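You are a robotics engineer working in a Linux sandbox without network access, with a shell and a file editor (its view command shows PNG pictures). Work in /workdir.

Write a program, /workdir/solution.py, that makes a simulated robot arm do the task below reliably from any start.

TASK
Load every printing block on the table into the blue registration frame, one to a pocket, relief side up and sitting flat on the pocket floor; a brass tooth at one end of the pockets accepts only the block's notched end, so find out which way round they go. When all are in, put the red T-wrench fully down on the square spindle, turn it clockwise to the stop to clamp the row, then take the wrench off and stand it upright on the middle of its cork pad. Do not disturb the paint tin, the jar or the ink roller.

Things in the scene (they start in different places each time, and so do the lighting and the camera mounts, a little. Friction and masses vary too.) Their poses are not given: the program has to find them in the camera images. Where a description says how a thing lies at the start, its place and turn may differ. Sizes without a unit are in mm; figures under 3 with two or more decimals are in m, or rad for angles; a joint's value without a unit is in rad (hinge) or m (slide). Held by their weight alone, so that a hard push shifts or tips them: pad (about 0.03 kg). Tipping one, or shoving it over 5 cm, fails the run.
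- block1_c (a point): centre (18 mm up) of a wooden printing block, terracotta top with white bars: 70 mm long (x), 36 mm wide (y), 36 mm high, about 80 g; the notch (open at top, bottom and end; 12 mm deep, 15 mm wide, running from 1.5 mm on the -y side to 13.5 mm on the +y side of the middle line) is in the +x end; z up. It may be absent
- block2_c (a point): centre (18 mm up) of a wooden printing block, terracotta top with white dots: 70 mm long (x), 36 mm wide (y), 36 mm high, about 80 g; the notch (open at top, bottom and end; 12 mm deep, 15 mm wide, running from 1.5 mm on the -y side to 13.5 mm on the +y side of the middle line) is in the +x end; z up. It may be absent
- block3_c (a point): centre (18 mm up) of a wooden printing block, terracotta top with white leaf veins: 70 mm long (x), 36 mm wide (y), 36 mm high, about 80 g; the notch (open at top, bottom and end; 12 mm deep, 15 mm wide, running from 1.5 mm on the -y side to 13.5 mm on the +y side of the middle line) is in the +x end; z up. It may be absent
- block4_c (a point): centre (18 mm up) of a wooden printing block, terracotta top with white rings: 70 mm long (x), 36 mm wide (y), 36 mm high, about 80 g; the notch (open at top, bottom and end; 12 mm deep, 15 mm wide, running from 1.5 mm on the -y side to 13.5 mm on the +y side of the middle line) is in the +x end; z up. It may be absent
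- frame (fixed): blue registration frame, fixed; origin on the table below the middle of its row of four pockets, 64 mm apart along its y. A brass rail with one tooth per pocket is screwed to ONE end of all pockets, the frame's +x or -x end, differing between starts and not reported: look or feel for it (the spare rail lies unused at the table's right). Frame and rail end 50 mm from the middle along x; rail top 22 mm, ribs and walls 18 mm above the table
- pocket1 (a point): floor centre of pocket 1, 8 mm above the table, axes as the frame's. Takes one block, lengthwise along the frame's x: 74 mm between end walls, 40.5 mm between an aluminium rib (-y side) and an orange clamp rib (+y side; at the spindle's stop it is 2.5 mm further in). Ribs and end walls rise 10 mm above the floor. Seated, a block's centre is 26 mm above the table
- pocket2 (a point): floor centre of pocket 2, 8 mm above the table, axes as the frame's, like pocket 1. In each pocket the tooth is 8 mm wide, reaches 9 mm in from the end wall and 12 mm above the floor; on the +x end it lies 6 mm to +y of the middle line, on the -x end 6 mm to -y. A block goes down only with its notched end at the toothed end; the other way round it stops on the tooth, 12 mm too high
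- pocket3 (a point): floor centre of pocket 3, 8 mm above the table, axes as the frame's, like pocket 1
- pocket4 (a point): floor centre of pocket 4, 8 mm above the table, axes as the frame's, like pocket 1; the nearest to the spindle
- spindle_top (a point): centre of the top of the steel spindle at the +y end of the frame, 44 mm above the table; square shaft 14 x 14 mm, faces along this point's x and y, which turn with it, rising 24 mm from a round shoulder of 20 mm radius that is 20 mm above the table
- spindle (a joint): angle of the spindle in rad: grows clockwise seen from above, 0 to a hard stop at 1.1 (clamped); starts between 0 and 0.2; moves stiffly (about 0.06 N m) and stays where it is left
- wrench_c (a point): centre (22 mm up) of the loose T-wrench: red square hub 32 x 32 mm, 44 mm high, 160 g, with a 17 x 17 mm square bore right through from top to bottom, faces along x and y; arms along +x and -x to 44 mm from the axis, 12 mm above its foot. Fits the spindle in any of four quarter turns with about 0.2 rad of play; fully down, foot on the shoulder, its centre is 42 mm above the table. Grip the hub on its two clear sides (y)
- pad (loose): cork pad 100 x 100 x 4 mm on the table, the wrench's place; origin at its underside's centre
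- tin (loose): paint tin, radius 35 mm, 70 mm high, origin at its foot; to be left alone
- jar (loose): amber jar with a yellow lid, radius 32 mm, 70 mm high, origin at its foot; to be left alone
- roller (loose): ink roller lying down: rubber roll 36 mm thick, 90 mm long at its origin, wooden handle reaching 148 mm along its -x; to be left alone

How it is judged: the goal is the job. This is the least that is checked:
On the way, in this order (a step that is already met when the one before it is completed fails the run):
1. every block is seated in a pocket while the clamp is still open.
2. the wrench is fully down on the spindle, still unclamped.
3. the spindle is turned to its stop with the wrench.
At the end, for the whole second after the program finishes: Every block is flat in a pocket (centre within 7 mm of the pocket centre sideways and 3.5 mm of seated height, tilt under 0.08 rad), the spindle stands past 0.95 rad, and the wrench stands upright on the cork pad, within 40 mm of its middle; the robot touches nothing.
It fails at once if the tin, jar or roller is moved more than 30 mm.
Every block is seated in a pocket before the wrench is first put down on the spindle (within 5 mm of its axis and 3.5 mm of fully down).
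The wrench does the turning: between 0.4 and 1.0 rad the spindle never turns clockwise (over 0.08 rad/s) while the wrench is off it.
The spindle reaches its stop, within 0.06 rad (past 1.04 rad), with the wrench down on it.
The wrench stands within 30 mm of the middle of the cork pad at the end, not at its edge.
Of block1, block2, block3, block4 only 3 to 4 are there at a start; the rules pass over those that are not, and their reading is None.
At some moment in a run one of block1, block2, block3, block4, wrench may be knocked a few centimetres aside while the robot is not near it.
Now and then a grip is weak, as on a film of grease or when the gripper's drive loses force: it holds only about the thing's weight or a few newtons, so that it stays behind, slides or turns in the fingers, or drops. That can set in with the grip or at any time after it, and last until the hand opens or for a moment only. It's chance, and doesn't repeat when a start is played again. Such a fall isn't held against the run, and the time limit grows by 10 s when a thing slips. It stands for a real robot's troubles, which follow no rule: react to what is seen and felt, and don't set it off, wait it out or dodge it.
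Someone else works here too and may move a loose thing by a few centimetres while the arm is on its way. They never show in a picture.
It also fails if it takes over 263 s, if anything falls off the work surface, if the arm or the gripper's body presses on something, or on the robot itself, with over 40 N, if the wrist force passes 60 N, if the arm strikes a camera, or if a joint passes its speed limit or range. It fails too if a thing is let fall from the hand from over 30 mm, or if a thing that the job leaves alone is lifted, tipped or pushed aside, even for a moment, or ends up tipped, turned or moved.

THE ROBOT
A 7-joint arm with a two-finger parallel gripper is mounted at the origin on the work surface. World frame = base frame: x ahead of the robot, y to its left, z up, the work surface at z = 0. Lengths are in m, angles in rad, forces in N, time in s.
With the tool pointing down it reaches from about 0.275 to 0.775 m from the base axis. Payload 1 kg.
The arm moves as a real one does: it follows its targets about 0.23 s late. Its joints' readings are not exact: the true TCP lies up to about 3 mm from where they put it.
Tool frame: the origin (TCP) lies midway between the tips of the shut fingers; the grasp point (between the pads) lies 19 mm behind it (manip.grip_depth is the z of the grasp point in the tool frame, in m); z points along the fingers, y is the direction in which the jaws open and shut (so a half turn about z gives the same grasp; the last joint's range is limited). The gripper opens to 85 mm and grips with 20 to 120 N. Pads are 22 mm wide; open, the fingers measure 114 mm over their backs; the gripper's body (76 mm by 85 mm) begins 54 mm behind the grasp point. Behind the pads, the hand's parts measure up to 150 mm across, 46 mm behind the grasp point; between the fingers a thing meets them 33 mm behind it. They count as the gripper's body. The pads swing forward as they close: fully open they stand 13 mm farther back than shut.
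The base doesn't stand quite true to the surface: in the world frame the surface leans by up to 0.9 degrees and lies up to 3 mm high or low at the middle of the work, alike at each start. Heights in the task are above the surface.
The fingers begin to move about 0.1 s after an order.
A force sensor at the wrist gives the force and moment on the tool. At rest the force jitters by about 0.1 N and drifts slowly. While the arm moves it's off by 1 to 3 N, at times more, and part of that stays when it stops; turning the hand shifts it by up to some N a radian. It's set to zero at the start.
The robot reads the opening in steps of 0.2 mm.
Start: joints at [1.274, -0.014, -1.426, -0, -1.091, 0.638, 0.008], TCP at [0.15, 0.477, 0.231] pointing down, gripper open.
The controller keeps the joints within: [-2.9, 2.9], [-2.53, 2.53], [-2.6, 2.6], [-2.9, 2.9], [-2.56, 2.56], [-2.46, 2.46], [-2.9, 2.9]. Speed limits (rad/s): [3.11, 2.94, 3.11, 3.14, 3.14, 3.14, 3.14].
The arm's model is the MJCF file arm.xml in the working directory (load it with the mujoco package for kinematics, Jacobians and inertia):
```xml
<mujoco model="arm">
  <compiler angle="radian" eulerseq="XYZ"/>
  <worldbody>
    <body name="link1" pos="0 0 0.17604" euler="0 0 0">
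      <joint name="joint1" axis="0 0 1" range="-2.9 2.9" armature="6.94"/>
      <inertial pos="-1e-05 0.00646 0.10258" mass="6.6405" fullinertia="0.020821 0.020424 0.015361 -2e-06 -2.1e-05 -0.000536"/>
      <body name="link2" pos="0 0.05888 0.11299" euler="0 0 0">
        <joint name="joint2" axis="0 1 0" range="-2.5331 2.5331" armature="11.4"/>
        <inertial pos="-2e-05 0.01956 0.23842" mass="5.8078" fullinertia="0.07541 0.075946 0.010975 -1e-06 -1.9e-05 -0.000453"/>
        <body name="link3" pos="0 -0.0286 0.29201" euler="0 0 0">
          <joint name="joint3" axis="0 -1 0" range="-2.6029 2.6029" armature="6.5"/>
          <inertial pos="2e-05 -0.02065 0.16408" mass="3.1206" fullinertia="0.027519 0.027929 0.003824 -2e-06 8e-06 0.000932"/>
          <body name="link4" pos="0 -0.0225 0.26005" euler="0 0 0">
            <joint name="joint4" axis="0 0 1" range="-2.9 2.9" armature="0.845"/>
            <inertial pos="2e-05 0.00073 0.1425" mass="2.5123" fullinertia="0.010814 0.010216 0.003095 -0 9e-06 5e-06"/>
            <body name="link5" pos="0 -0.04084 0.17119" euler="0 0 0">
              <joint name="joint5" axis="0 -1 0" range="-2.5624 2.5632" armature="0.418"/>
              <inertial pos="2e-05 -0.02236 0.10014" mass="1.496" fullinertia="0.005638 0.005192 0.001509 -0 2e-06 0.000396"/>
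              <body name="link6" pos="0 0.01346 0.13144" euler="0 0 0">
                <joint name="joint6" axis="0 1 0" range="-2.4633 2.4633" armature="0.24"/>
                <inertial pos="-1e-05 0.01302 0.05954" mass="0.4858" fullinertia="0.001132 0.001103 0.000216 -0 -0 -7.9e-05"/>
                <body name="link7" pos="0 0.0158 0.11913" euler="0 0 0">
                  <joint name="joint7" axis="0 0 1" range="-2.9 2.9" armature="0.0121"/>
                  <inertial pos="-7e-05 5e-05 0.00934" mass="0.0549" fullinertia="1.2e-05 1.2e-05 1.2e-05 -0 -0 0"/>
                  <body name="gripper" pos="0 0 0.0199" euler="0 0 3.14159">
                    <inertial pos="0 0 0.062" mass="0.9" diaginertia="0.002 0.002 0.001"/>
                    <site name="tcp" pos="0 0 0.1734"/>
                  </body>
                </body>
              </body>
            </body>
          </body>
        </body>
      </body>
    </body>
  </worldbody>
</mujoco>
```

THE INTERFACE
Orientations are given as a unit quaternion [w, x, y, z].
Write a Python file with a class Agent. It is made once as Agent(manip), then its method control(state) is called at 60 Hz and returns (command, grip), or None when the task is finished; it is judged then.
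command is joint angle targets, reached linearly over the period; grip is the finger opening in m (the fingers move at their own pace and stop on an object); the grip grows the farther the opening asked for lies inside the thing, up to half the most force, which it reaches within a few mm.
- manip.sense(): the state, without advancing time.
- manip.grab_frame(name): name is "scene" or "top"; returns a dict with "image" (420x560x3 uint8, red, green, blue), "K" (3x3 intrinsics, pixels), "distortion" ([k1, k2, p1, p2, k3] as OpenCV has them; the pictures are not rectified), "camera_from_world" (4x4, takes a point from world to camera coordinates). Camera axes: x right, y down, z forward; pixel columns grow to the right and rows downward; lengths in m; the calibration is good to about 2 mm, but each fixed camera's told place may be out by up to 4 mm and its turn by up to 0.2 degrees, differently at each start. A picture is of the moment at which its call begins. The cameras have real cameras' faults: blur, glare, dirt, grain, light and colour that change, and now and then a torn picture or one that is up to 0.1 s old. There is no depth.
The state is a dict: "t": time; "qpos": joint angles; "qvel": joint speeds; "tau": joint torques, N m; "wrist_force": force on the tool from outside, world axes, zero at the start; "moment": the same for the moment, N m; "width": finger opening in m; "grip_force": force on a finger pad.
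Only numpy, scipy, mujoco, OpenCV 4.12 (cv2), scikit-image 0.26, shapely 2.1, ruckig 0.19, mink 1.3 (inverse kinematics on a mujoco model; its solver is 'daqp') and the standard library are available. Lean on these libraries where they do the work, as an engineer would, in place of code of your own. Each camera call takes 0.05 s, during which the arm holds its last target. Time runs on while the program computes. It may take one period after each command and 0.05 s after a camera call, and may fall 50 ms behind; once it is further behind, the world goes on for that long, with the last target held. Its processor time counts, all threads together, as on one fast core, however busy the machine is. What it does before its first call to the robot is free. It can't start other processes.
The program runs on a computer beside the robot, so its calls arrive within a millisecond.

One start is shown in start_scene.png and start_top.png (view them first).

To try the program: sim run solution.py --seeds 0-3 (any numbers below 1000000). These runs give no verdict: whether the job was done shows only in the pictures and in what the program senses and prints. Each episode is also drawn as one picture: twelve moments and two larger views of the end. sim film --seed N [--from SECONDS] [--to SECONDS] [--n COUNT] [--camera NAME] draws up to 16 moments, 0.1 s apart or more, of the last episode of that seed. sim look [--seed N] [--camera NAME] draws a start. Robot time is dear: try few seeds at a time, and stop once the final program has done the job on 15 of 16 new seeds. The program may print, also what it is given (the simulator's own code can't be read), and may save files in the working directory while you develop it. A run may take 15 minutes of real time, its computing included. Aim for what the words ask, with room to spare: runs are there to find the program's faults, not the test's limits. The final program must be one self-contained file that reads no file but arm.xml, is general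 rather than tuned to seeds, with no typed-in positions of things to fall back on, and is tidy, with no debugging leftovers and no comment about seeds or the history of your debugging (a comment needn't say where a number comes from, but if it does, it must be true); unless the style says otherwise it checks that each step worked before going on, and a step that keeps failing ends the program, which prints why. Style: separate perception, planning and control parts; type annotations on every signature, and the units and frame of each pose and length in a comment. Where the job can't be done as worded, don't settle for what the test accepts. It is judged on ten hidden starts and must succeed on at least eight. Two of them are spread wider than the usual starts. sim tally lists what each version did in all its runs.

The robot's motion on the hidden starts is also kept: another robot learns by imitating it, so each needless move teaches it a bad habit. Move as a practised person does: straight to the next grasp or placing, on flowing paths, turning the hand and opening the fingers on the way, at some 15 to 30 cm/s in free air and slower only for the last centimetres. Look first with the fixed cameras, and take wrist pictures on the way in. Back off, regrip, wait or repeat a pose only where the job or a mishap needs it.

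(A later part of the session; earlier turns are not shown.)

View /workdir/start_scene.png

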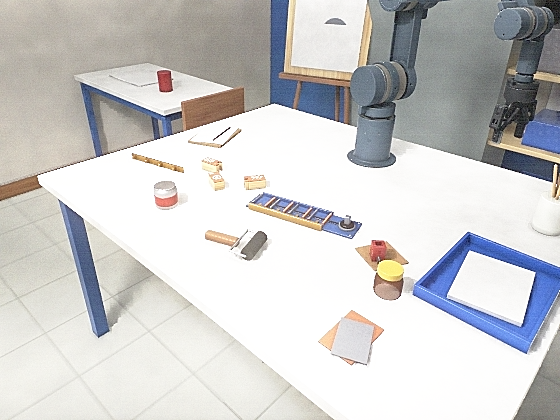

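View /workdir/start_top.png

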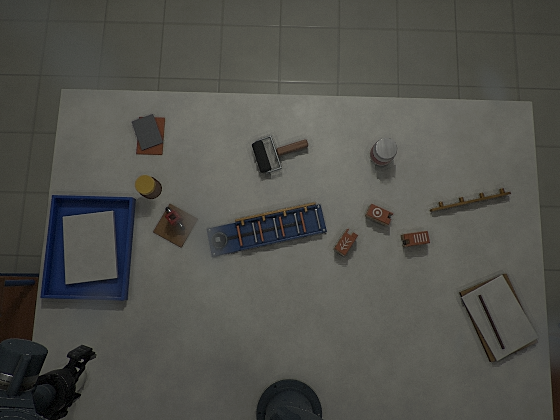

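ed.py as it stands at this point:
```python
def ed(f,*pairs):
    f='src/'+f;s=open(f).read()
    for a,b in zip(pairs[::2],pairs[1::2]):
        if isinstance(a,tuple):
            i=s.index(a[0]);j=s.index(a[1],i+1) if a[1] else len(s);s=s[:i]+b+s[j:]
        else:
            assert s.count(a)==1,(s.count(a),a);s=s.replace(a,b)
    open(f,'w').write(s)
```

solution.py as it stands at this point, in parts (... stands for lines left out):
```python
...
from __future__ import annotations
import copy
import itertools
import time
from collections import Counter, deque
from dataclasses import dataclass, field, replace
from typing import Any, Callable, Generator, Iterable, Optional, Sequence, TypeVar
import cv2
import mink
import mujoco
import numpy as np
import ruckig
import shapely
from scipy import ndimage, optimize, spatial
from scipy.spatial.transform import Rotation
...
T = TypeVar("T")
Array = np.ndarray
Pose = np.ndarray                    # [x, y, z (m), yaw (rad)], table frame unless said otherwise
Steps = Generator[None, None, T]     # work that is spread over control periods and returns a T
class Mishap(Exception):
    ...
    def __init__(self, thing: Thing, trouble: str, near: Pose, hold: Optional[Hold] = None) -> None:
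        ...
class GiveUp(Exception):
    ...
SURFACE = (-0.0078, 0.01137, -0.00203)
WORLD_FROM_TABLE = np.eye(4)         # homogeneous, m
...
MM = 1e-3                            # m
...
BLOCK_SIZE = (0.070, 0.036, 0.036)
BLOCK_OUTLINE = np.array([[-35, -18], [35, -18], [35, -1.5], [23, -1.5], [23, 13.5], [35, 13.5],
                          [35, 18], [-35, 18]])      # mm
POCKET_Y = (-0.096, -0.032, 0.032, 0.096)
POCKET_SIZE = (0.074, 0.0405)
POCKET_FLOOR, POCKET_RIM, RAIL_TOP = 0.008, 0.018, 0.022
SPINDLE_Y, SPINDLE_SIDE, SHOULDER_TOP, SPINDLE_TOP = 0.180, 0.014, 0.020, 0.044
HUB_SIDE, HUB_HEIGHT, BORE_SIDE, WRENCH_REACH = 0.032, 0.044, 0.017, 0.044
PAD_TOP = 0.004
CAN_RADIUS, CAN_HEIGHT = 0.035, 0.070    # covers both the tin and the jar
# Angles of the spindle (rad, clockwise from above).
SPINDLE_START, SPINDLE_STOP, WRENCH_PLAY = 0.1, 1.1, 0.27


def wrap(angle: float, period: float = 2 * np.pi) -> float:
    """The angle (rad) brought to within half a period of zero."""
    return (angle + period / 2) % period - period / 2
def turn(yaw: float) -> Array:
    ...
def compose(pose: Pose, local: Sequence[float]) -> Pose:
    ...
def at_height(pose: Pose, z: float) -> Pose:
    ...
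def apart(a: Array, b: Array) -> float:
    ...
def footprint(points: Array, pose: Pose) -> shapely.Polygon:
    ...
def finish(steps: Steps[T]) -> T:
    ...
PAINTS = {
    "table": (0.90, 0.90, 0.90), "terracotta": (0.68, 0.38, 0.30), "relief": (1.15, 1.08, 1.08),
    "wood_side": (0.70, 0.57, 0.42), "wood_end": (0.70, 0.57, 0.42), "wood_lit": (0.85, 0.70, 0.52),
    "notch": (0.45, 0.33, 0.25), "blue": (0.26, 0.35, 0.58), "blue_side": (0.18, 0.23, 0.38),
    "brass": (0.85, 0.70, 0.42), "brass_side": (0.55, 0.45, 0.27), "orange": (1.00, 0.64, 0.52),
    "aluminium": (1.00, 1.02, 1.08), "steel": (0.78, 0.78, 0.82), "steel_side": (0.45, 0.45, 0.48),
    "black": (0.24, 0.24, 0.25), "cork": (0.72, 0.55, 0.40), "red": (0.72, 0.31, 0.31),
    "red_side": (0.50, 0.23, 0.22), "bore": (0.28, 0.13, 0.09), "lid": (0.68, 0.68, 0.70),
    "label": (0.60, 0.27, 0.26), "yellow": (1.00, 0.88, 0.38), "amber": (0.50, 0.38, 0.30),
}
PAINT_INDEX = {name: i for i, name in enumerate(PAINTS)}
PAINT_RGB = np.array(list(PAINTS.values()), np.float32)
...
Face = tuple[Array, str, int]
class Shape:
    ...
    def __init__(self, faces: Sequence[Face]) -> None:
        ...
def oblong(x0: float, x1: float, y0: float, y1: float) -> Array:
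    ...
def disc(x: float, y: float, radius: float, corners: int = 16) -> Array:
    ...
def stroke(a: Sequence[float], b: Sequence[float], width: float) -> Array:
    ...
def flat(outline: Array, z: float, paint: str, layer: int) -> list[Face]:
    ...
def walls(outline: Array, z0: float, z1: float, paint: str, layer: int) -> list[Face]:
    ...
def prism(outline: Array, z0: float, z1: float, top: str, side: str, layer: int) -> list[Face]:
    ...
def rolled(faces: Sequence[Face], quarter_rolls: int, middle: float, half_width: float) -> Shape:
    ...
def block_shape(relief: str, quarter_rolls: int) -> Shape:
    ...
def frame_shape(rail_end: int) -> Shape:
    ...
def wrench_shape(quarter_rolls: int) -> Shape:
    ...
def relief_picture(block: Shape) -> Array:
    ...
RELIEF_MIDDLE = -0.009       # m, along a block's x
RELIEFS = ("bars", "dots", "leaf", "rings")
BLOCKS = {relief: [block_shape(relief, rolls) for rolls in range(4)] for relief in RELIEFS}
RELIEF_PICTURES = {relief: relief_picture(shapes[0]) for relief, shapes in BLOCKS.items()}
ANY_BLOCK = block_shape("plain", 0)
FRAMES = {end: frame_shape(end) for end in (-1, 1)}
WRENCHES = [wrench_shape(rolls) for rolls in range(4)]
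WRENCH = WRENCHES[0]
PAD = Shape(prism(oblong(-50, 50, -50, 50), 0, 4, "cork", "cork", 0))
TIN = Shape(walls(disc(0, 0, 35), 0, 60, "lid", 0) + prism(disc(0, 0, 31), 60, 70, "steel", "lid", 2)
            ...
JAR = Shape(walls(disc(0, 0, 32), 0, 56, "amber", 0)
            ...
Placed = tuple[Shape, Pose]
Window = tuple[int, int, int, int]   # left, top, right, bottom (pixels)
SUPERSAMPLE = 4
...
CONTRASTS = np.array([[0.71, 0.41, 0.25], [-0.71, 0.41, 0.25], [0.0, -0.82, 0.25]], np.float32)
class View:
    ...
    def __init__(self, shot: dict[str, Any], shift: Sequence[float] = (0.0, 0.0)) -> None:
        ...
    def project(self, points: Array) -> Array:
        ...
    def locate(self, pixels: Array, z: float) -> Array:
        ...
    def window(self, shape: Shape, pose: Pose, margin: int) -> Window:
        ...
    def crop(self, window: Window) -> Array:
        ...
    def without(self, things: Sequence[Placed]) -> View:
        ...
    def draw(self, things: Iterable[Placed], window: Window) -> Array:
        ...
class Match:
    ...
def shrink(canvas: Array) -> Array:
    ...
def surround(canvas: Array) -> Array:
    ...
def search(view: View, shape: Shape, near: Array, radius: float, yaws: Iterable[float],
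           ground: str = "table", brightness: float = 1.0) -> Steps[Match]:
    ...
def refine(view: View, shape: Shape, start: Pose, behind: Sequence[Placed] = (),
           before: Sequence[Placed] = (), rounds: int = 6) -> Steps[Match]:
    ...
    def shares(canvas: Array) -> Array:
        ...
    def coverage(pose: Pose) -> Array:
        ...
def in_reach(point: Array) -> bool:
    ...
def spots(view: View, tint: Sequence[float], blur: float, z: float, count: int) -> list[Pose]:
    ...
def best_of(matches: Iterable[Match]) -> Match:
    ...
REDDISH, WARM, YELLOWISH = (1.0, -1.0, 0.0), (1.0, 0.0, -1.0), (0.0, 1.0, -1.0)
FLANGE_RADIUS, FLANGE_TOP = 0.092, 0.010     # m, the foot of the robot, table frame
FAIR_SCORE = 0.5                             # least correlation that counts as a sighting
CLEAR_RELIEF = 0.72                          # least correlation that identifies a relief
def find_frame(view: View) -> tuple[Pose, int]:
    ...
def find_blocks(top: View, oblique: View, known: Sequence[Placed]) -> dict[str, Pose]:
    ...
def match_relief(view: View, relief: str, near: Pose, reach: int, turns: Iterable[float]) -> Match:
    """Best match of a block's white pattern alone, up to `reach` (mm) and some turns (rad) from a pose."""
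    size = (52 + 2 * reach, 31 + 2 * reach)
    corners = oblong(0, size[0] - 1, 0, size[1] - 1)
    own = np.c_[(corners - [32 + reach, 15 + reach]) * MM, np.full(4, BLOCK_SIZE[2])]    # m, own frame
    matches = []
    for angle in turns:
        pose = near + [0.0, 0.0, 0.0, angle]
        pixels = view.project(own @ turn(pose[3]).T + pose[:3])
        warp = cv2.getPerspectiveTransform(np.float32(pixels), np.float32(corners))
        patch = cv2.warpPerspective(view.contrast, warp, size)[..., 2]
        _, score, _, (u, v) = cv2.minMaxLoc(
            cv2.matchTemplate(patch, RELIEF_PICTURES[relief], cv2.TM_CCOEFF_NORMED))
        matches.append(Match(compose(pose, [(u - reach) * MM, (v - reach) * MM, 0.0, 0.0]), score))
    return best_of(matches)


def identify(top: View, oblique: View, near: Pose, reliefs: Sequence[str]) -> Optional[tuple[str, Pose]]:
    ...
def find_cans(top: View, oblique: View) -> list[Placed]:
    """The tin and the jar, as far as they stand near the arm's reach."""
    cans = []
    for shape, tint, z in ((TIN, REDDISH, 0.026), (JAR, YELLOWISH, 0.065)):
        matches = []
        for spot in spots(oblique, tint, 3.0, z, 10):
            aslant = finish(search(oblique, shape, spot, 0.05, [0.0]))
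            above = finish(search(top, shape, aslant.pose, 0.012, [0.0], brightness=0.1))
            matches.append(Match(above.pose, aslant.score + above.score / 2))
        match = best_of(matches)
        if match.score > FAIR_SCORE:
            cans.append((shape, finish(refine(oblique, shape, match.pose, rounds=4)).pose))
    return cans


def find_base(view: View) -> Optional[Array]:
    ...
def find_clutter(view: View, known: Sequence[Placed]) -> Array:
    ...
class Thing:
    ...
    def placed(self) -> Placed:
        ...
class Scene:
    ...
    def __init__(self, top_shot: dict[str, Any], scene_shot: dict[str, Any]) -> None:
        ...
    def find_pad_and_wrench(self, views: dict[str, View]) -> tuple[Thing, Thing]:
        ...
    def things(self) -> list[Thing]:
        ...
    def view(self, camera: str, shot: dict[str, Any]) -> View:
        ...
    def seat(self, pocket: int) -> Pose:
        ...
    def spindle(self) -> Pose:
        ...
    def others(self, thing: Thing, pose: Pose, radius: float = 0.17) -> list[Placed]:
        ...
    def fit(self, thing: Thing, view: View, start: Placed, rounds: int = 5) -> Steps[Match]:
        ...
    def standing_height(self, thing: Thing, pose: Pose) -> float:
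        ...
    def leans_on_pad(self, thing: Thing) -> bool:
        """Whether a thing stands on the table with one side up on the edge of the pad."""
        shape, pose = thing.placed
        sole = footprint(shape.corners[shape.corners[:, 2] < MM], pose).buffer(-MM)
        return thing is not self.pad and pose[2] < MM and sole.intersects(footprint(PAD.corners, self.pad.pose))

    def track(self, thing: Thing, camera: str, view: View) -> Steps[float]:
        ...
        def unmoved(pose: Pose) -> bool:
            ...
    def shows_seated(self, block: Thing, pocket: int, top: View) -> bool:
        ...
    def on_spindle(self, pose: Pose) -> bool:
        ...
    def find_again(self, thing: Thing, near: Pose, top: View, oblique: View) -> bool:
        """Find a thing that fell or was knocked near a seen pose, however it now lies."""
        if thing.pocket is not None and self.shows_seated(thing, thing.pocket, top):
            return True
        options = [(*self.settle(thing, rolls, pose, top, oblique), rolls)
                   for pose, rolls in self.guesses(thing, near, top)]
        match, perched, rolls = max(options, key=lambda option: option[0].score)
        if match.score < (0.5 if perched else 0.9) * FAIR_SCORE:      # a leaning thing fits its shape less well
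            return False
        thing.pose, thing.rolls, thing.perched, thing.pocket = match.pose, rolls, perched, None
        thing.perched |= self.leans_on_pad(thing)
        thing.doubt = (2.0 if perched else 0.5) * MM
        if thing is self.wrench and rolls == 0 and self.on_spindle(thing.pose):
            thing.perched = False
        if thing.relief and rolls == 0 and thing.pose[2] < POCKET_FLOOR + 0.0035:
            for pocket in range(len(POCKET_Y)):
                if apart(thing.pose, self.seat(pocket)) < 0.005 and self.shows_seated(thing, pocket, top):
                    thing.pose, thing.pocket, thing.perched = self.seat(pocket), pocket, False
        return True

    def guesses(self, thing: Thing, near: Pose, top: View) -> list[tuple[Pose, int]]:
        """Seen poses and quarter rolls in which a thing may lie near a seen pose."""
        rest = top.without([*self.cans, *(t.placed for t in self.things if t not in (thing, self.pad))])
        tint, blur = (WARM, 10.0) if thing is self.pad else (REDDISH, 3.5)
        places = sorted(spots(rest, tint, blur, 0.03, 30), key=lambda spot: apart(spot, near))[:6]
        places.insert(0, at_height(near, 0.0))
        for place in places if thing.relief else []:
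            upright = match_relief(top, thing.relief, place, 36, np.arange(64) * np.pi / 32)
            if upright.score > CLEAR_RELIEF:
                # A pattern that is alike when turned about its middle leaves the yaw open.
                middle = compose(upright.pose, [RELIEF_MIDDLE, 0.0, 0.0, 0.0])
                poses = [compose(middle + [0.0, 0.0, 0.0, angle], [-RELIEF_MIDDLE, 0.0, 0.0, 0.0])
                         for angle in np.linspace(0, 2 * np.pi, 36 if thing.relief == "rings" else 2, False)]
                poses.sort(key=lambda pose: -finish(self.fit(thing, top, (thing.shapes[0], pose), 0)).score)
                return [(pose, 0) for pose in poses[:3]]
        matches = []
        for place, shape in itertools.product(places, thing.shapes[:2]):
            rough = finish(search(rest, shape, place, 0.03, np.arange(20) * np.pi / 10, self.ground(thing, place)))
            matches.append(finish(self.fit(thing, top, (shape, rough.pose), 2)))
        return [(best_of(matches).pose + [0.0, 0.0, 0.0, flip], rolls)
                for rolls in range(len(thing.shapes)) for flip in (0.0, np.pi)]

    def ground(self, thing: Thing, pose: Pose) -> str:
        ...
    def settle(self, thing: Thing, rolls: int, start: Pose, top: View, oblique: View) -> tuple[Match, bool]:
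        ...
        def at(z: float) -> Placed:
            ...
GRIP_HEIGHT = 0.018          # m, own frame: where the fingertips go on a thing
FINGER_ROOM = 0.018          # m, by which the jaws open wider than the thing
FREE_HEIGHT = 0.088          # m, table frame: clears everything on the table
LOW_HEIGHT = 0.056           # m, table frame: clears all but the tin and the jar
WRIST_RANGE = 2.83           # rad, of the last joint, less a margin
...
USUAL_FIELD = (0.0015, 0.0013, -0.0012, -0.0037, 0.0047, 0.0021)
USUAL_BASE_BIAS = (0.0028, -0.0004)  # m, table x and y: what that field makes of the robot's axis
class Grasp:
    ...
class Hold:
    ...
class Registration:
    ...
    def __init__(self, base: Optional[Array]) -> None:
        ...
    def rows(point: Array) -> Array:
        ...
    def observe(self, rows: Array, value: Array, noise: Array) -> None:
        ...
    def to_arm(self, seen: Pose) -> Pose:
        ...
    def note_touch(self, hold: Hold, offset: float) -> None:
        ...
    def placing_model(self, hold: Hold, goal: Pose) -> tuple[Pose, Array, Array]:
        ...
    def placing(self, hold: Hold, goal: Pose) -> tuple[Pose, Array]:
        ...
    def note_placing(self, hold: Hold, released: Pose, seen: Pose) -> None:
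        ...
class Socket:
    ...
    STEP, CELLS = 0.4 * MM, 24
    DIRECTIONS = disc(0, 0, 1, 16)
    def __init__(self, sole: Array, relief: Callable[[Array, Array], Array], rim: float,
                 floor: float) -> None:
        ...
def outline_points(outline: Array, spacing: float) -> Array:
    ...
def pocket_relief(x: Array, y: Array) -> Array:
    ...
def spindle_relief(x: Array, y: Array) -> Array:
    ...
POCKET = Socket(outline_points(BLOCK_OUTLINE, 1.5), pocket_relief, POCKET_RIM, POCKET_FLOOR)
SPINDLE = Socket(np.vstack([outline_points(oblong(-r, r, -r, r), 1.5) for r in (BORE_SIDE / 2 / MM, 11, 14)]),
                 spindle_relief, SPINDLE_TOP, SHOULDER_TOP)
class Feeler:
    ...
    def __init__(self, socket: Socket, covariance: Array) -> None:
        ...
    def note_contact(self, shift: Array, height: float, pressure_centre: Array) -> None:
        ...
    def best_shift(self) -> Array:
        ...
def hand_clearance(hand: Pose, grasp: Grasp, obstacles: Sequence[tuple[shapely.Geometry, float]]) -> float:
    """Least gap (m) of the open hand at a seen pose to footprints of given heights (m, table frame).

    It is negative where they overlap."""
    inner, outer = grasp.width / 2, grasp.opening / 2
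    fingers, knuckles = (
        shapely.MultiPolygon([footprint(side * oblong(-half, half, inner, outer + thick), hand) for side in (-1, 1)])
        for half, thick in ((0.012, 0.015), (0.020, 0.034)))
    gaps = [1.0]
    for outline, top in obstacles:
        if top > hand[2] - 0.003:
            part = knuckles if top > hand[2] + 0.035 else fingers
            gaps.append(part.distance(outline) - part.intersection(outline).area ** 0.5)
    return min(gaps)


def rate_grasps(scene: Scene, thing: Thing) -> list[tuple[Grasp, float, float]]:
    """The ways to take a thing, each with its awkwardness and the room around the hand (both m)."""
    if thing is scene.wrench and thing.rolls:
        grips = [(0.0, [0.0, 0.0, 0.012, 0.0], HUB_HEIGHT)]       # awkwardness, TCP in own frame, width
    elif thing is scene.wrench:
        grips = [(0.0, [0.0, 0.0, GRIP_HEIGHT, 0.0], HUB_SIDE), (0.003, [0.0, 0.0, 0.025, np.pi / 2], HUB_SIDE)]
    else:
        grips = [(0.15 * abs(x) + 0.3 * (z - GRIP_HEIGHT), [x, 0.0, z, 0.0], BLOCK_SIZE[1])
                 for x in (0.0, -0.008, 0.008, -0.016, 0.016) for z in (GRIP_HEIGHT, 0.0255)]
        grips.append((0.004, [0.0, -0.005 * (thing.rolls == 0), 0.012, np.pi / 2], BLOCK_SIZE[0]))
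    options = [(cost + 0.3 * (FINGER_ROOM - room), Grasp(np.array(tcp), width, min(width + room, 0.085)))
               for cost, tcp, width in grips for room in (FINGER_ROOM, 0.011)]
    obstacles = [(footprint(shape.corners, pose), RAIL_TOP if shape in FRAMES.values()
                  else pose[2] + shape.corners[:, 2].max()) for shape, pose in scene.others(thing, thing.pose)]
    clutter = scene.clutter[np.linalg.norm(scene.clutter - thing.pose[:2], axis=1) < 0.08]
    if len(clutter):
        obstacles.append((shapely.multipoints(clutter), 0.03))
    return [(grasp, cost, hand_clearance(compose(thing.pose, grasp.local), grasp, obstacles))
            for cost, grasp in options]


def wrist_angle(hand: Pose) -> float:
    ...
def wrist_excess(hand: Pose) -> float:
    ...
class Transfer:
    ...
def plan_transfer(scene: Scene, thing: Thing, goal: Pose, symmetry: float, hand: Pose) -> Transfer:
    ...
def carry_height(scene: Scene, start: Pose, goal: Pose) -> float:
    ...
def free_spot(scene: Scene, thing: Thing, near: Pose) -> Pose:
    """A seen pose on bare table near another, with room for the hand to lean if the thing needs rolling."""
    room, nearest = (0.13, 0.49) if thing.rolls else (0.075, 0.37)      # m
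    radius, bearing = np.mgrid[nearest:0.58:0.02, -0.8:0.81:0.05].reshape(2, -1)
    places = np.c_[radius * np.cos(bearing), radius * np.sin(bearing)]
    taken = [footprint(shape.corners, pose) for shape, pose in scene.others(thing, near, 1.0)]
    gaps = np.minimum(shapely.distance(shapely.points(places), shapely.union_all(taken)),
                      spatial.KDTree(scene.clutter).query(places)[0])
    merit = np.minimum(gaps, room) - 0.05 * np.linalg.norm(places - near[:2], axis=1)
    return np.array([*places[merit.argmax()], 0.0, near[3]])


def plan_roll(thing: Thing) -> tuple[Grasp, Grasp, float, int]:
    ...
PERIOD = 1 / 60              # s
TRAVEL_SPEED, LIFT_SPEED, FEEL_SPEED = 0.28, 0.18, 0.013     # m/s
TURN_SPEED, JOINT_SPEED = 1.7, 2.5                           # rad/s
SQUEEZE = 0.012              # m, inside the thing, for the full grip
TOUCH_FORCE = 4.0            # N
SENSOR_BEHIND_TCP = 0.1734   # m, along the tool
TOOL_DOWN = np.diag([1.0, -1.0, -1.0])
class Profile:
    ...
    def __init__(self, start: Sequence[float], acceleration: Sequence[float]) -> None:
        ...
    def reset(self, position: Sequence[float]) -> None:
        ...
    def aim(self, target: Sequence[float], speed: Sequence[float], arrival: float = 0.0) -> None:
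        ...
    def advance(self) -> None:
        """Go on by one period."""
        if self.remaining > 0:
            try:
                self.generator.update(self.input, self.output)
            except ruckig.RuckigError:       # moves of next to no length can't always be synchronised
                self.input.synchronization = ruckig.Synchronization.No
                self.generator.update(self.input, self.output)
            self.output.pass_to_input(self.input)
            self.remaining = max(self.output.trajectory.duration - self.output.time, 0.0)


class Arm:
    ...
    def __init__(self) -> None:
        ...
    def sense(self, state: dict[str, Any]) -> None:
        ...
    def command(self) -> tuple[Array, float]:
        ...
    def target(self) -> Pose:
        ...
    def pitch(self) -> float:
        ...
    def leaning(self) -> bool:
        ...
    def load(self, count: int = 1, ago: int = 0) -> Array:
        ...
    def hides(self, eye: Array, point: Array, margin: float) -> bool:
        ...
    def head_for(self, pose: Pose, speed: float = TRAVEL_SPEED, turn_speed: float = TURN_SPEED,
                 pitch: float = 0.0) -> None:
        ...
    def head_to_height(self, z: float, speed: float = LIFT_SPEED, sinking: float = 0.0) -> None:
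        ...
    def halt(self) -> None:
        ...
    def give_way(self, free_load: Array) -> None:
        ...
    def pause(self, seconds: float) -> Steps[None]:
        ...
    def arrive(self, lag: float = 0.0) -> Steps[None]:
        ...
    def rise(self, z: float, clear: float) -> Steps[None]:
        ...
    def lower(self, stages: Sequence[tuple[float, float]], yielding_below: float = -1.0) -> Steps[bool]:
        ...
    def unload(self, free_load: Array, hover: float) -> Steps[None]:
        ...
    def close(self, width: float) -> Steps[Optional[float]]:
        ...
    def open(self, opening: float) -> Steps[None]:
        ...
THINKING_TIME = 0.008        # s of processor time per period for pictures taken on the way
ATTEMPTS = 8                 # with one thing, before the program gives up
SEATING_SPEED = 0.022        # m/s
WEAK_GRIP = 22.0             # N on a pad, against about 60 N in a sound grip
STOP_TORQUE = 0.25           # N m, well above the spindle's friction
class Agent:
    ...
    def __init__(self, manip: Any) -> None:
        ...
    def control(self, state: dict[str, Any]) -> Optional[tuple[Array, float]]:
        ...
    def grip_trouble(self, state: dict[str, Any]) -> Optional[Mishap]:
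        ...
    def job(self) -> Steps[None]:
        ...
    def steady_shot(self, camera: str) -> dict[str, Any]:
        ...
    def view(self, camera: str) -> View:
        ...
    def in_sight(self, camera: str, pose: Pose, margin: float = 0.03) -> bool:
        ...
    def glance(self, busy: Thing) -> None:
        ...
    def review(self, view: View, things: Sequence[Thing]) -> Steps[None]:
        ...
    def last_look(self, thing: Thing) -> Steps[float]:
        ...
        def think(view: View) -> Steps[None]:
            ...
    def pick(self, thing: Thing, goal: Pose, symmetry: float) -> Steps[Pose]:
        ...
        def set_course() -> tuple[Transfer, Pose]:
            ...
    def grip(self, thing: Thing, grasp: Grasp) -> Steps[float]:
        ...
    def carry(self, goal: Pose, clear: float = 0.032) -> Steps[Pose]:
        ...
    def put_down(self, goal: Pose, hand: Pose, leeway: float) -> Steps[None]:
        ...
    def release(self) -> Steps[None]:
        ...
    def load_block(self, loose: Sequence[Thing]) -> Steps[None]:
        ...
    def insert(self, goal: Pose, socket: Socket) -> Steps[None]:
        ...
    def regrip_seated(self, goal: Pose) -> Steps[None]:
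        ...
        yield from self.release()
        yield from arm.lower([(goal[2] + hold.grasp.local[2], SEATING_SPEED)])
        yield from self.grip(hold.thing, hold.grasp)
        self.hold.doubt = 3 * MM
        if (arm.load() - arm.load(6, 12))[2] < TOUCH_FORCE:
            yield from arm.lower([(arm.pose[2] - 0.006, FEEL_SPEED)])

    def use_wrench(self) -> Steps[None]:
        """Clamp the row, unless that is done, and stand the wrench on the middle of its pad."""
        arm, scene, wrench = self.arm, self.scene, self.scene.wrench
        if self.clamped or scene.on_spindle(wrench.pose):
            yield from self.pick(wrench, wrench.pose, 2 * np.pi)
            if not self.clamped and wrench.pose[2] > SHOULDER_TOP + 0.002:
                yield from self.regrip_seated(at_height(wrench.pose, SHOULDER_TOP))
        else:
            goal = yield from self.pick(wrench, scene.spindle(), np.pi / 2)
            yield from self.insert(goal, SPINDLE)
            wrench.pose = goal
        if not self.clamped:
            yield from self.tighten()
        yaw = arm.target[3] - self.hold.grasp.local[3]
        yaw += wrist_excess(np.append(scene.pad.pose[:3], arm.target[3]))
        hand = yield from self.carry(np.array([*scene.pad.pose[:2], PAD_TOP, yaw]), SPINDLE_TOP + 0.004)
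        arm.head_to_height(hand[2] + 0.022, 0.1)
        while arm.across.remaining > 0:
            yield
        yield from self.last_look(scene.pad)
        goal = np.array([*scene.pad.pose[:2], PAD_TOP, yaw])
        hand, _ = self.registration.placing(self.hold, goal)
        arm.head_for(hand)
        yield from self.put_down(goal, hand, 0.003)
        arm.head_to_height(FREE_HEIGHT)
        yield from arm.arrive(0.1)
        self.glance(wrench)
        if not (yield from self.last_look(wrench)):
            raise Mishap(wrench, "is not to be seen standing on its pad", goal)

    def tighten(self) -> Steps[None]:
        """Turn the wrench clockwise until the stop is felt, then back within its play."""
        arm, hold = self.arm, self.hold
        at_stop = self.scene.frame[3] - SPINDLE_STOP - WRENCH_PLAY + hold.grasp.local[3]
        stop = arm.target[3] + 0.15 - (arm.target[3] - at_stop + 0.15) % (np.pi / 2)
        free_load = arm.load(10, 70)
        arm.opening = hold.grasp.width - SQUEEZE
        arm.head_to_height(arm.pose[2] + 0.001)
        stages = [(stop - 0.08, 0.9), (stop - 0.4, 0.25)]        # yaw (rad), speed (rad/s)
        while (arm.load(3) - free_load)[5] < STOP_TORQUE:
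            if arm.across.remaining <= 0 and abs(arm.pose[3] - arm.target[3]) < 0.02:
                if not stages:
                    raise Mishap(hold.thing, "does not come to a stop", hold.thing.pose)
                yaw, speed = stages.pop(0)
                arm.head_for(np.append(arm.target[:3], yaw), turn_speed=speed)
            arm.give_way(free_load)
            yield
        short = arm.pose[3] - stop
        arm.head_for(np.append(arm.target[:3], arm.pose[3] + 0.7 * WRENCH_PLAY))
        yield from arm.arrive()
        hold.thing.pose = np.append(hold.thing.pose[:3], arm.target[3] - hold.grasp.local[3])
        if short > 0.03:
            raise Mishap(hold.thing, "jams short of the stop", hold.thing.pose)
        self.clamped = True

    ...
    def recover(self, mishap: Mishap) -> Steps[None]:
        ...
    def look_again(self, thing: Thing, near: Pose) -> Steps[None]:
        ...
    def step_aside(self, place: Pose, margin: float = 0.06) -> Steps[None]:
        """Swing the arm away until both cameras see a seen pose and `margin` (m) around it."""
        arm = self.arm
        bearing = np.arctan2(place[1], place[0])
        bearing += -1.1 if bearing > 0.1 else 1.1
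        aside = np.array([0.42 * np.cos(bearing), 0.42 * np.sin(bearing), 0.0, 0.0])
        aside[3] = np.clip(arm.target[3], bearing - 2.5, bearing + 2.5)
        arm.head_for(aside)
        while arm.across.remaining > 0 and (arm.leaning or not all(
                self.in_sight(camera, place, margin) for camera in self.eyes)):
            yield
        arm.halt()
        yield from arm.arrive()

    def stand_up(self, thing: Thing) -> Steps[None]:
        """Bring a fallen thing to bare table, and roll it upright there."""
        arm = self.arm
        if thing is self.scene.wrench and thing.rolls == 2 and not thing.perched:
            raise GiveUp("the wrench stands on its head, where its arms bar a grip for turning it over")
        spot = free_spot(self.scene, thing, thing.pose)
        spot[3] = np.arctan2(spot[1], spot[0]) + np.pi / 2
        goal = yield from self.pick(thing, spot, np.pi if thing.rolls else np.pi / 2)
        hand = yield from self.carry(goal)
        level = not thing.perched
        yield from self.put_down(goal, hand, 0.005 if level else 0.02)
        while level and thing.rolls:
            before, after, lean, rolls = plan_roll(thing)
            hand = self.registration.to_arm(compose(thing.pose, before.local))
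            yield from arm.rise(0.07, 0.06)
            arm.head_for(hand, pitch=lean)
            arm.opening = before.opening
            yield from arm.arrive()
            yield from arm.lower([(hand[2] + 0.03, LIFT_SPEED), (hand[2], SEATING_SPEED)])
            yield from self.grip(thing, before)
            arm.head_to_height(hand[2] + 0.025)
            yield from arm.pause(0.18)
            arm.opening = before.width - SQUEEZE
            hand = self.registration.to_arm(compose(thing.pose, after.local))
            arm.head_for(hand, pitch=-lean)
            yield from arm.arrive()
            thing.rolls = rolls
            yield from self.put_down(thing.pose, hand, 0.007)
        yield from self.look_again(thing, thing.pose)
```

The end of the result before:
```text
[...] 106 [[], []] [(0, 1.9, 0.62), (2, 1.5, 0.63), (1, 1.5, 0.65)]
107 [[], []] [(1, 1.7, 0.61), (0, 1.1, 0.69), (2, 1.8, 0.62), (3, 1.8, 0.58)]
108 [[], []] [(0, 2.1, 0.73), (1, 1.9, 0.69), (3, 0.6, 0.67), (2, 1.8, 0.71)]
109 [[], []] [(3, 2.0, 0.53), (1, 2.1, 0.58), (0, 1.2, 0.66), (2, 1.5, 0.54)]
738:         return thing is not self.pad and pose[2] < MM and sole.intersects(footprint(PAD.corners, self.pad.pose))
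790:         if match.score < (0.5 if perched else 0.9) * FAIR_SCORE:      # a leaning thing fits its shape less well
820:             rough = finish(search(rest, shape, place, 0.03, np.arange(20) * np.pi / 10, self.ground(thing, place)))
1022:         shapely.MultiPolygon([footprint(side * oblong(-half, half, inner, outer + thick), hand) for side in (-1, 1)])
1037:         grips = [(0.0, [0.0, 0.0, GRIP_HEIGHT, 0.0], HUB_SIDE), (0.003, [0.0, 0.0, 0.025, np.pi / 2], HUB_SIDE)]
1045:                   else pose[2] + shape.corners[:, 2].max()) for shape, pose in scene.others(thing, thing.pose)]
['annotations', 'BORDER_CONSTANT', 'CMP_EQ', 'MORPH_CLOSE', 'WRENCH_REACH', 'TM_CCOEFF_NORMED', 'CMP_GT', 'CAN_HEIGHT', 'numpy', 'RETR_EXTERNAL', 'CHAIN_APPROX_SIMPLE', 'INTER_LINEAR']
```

```bash
cd /workdir; export OMP_NUM_THREADS=1; python - <<'E'
from ed import ed
ed('a_head.py',', WRENCH_REACH = 0.032, 0.044, 0.017, 0.044',' = 0.032, 0.044, 0.017','CAN_RADIUS, CAN_HEIGHT = 0.035, 0.070    #','CAN_RADIUS = 0.035                   #',
'# Angles of the spindle (rad, clockwise from above).','# Angles (rad, clockwise from above): mean start, stop, and how far the wrench leads the spindle.')
ed('d_scene.py','''        return thing is not self.pad and pose[2] < MM and sole.intersects(footprint(PAD.corners, self.pad.pose))''','''        pad = footprint(PAD.corners, self.pad.pose)
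        return bool(thing is not self.pad and pose[2] < MM and sole.intersects(pad))''','      # a leaning thing fits its shape less well','      # a leaning thing fits less well',
'''            rough = finish(search(rest, shape, place, 0.03, np.arange(20) * np.pi / 10, self.ground(thing, place)))''','''            rough = finish(search(rest, shape, place, 0.03, yaws, self.ground(thing, place)))''','        matches = []\n        for place, shape','        matches, yaws = [], np.arange(20) * np.pi / 10\n        for place, shape')
ed('e_plan.py','''shapely.MultiPolygon([footprint(side * oblong(-half, half, inner, outer + thick), hand) for side in (-1, 1)])''','''shapely.MultiPolygon([footprint(side * oblong(-half, half, inner, outer + thick), hand)
                              for side in (-1, 1)])''','HUB_SIDE), (0.003,','HUB_SIDE),\n                 (0.003,','max()) for shape, pose in scene.others','max())\n                 for shape, pose in scene.others')
ed('f_ctl.py',"# moves of next to no length can't always be synchronised\n","# degenerate input, such as a move of next to no length\n                self.input.current_acceleration = [0.0] * self.input.degrees_of_freedom\n")
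ed('g_job.py',('    def use_wrench','        arm, scene, wrench'),'''    def use_wrench(self) -> Steps[None]:
        """Fetch the wrench, clamp the row unless that is done, and put the wrench away."""
''','arm, scene, wrench = self.arm, self.scene, self.scene.wrench','scene, wrench = self.scene, self.scene.wrench',
'''            yield from self.tighten()
''','''            yield from self.tighten()
        yield from self.put_wrench_away()
        yield from self.check_result()

    def put_wrench_away(self) -> Steps[None]:
        """Stand the held wrench on the middle of its pad and lift the hand clear."""
        arm, scene = self.arm, self.scene
''',('        self.glance(wrench)','    def tighten'),'''
    def check_result(self) -> Steps[None]:
        """Confirm the wrench on its pad and the blocks in their pockets, with whichever camera sees them."""
        scene = self.scene
        if not (yield from self.last_look(scene.wrench)):
            raise Mishap(scene.wrench, "is not to be seen standing on its pad", scene.wrench.pose)
        self.glance(scene.wrench)
        hidden = [block for block in scene.blocks if not self.in_sight("top", block.pose)]
        if hidden:
            view = scene.view("scene", self.steady_shot("scene"))
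            for block in hidden:
                match = finish(scene.fit(block, view, block.placed))
                if match.score < 0.3 or apart(match.pose, block.pose) > 0.007:
                    raise Mishap(block, "does not look seated", block.pose)

''','''        arm.head_to_height(hand[2] + 0.025)
            yield''','''        arm.head_to_height(hand[2] + 0.025)
            yield''','"""Bring a fallen thing to bare table, and roll it upright there."""','"""Bring a fallen or hemmed-in thing to bare table, and roll it upright there if need be."""',
'bearing += -1.1 if bearing > 0.1 else 1.1','bearing = bearing - 1.1 if bearing > 0.1 else min(bearing + 1.1, 1.05)')
E
cat src/*.py > solution.py; python -c "
import solution as s;p=s.Profile([0.],[1.]);print(p.input.degrees_of_freedom)"; sim run solution.py --seeds 2000-2015 > final.log; sed 's/peaks (forces[^)]*)//' final.log | grep -v 'printed:\|drawn'
cat > ends.py <<'E'
import re,cv2,numpy as np,sys
P=re.findall(r'seed (\d+) drawn, picture: (\S+)',open(sys.argv[1]).read());ims=[]
for s,p in P:
    im=cv2.imread(p)[790:1030,110:450];im=cv2.resize(cv2.convertScaleAbs(im,alpha=190/np.median(im)),None,fx=1.4,fy=1.4,interpolation=cv2.INTER_CUBIC);cv2.putText(im,s,(400,325),0,.6,(0,0,255),2);ims.append(im)
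ims+=[ims[0]*0]*(-len(ims)%4);cv2.imwrite('a.png',np.vstack([np.hstack(ims[i:i+4]) for i in range(0,len(ims),4)]))
ims=[]
for s,p in P:
    im=cv2.imread(p)[850:1010,740:1100];ims.append(cv2.resize(cv2.convertScaleAbs(im,alpha=190/np.median(im)),None,fx=1.35,fy=1.35,interpolation=cv2.INTER_CUBIC))
ims+=[ims[0]*0]*(-len(ims)%4);cv2.imwrite('b.png',np.vstack([np.hstack(ims[i:i+4]) for i in range(0,len(ims),4)]))
E
python ends.py final.log
```

View /workdir/a.png

View /workdir/b.png

```text
1
seed 2000: ran (40.87 s, 1.42 s of it while the program computed)
  : {'wrist_N': 26.42, 'joint_speed': 0.47}; upsets: ['block1 was moved 18 mm at 4.1 s']
    Done: the blocks are seated and clamped, and the wrench is on its pad.
seed 2001: ran (47.99 s, 1.34 s of it while the program computed)
  : {'wrist_N': 17.58, 'joint_speed': 0.56}
    Trying again: the block with dots is loose in the fingers.
    Trying again: the block with bars is loose in the fingers.
    Done: the blocks are seated and clamped, and the wrench is on its pad.
seed 2002: ran (40.83 s, 1.23 s of it while the program computed)
  : {'wrist_N': 17.44, 'joint_speed': 0.43}
    Done: the blocks are seated and clamped, and the wrench is on its pad.
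seed 2003: ran (38.49 s, 1.27 s of it while the program computed)
  : {'wrist_N': 23.89, 'joint_speed': 0.6}
    Done: the blocks are seated and clamped, and the wrench is on its pad.
seed 2004: ran (37.54 s, 1.14 s of it while the program computed)
  : {'wrist_N': 16.83, 'joint_speed': 0.46}; upsets: ['block2 was moved 35 mm at 4.5 s']
    Done: the blocks are seated and clamped, and the wrench is on its pad.
seed 2005: ran (46.3 s, 0.92 s of it while the program computed)
  : {'wrist_N': 19.63, 'joint_speed': 0.55}; upsets: ['block1 was moved 27 mm at 16.6 s', 'block1 knocked at 33.7 s']
    Done: the blocks are seated and clamped, and the wrench is on its pad.
seed 2006: ran (39.68 s, 1.28 s of it while the program computed)
  : {'wrist_N': 22.07, 'joint_speed': 0.62}; upsets: ['block1 was moved 24 mm at 4.4 s']
    Done: the blocks are seated and clamped, and the wrench is on its pad.
seed 2007: ran (47.63 s, 0.78 s of it while the program computed)
  : {'wrist_N': 27.69, 'joint_speed': 0.5}; upsets: ['block1 was moved 34 mm at 4.4 s', 'block2 knocked at 33.4 s']
    Done: the blocks are seated and clamped, and the wrench is on its pad.
seed 2008: ran (39.79 s, 1.46 s of it while the program computed)
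  : {'wrist_N': 21.84, 'joint_speed': 0.63}; upsets: ['block1 knocked at 10.0 s']
    Done: the blocks are seated and clamped, and the wrench is on its pad.
seed 2009: ran (43.13 s, 1.48 s of it while the program computed)
  : {'wrist_N': 20.36, 'joint_speed': 0.64}; upsets: ['block1 was moved 31 mm at 3.8 s']
    Trying again: the block with rings is loose in the fingers.
    Trying again: the block with bars is loose in the fingers.
    Done: the blocks are seated and clamped, and the wrench is on its pad.
seed 2010: ran (40.48 s, 1.48 s of it while the program computed)
  : {'wrist_N': 23.04, 'joint_speed': 0.44}; upsets: ['block1 knocked at 25.7 s']
    Done: the blocks are seated and clamped, and the wrench is on its pad.
seed 2011: ran (37.93 s, 1.52 s of it while the program computed)
  : {'wrist_N': 20.15, 'joint_speed': 0.62}; upsets: ['block1 was moved 30 mm at 4.9 s']
    Done: the blocks are seated and clamped, and the wrench is on its pad.
seed 2012: ran (38.57 s, 1.48 s of it while the program computed)
  : {'wrist_N': 19.08, 'joint_speed': 0.37}
    Done: the blocks are seated and clamped, and the wrench is on its pad.
seed 2013: stopped at 5.43 s: the force at the wrist passed 60 N (5.43 s, 0.97 s of it while the program computed)
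  : {'wrist_N': 60.45, 'joint_speed': 0.24}; upsets: ['block1 was moved 24 mm at 3.9 s']
    Trying again: the block with rings is not between the fingers.
seed 2014: ran (46.64 s, 0.82 s of it while the program computed)
  : {'wrist_N': 21.56, 'joint_speed': 0.56}; upsets: ['block1 was moved 28 mm at 3.7 s']
    Done: the blocks are seated and clamped, and the wrench is on its pad.
seed 2015: ran (48.91 s, 0.99 s of it while the program computed)
  : {'wrist_N': 20.06, 'joint_speed': 0.44}; upsets: ['block1 was moved 31 mm at 3.4 s']
    Done: the blocks are seated and clamped, and the wrench is on its pad.
16 run
```

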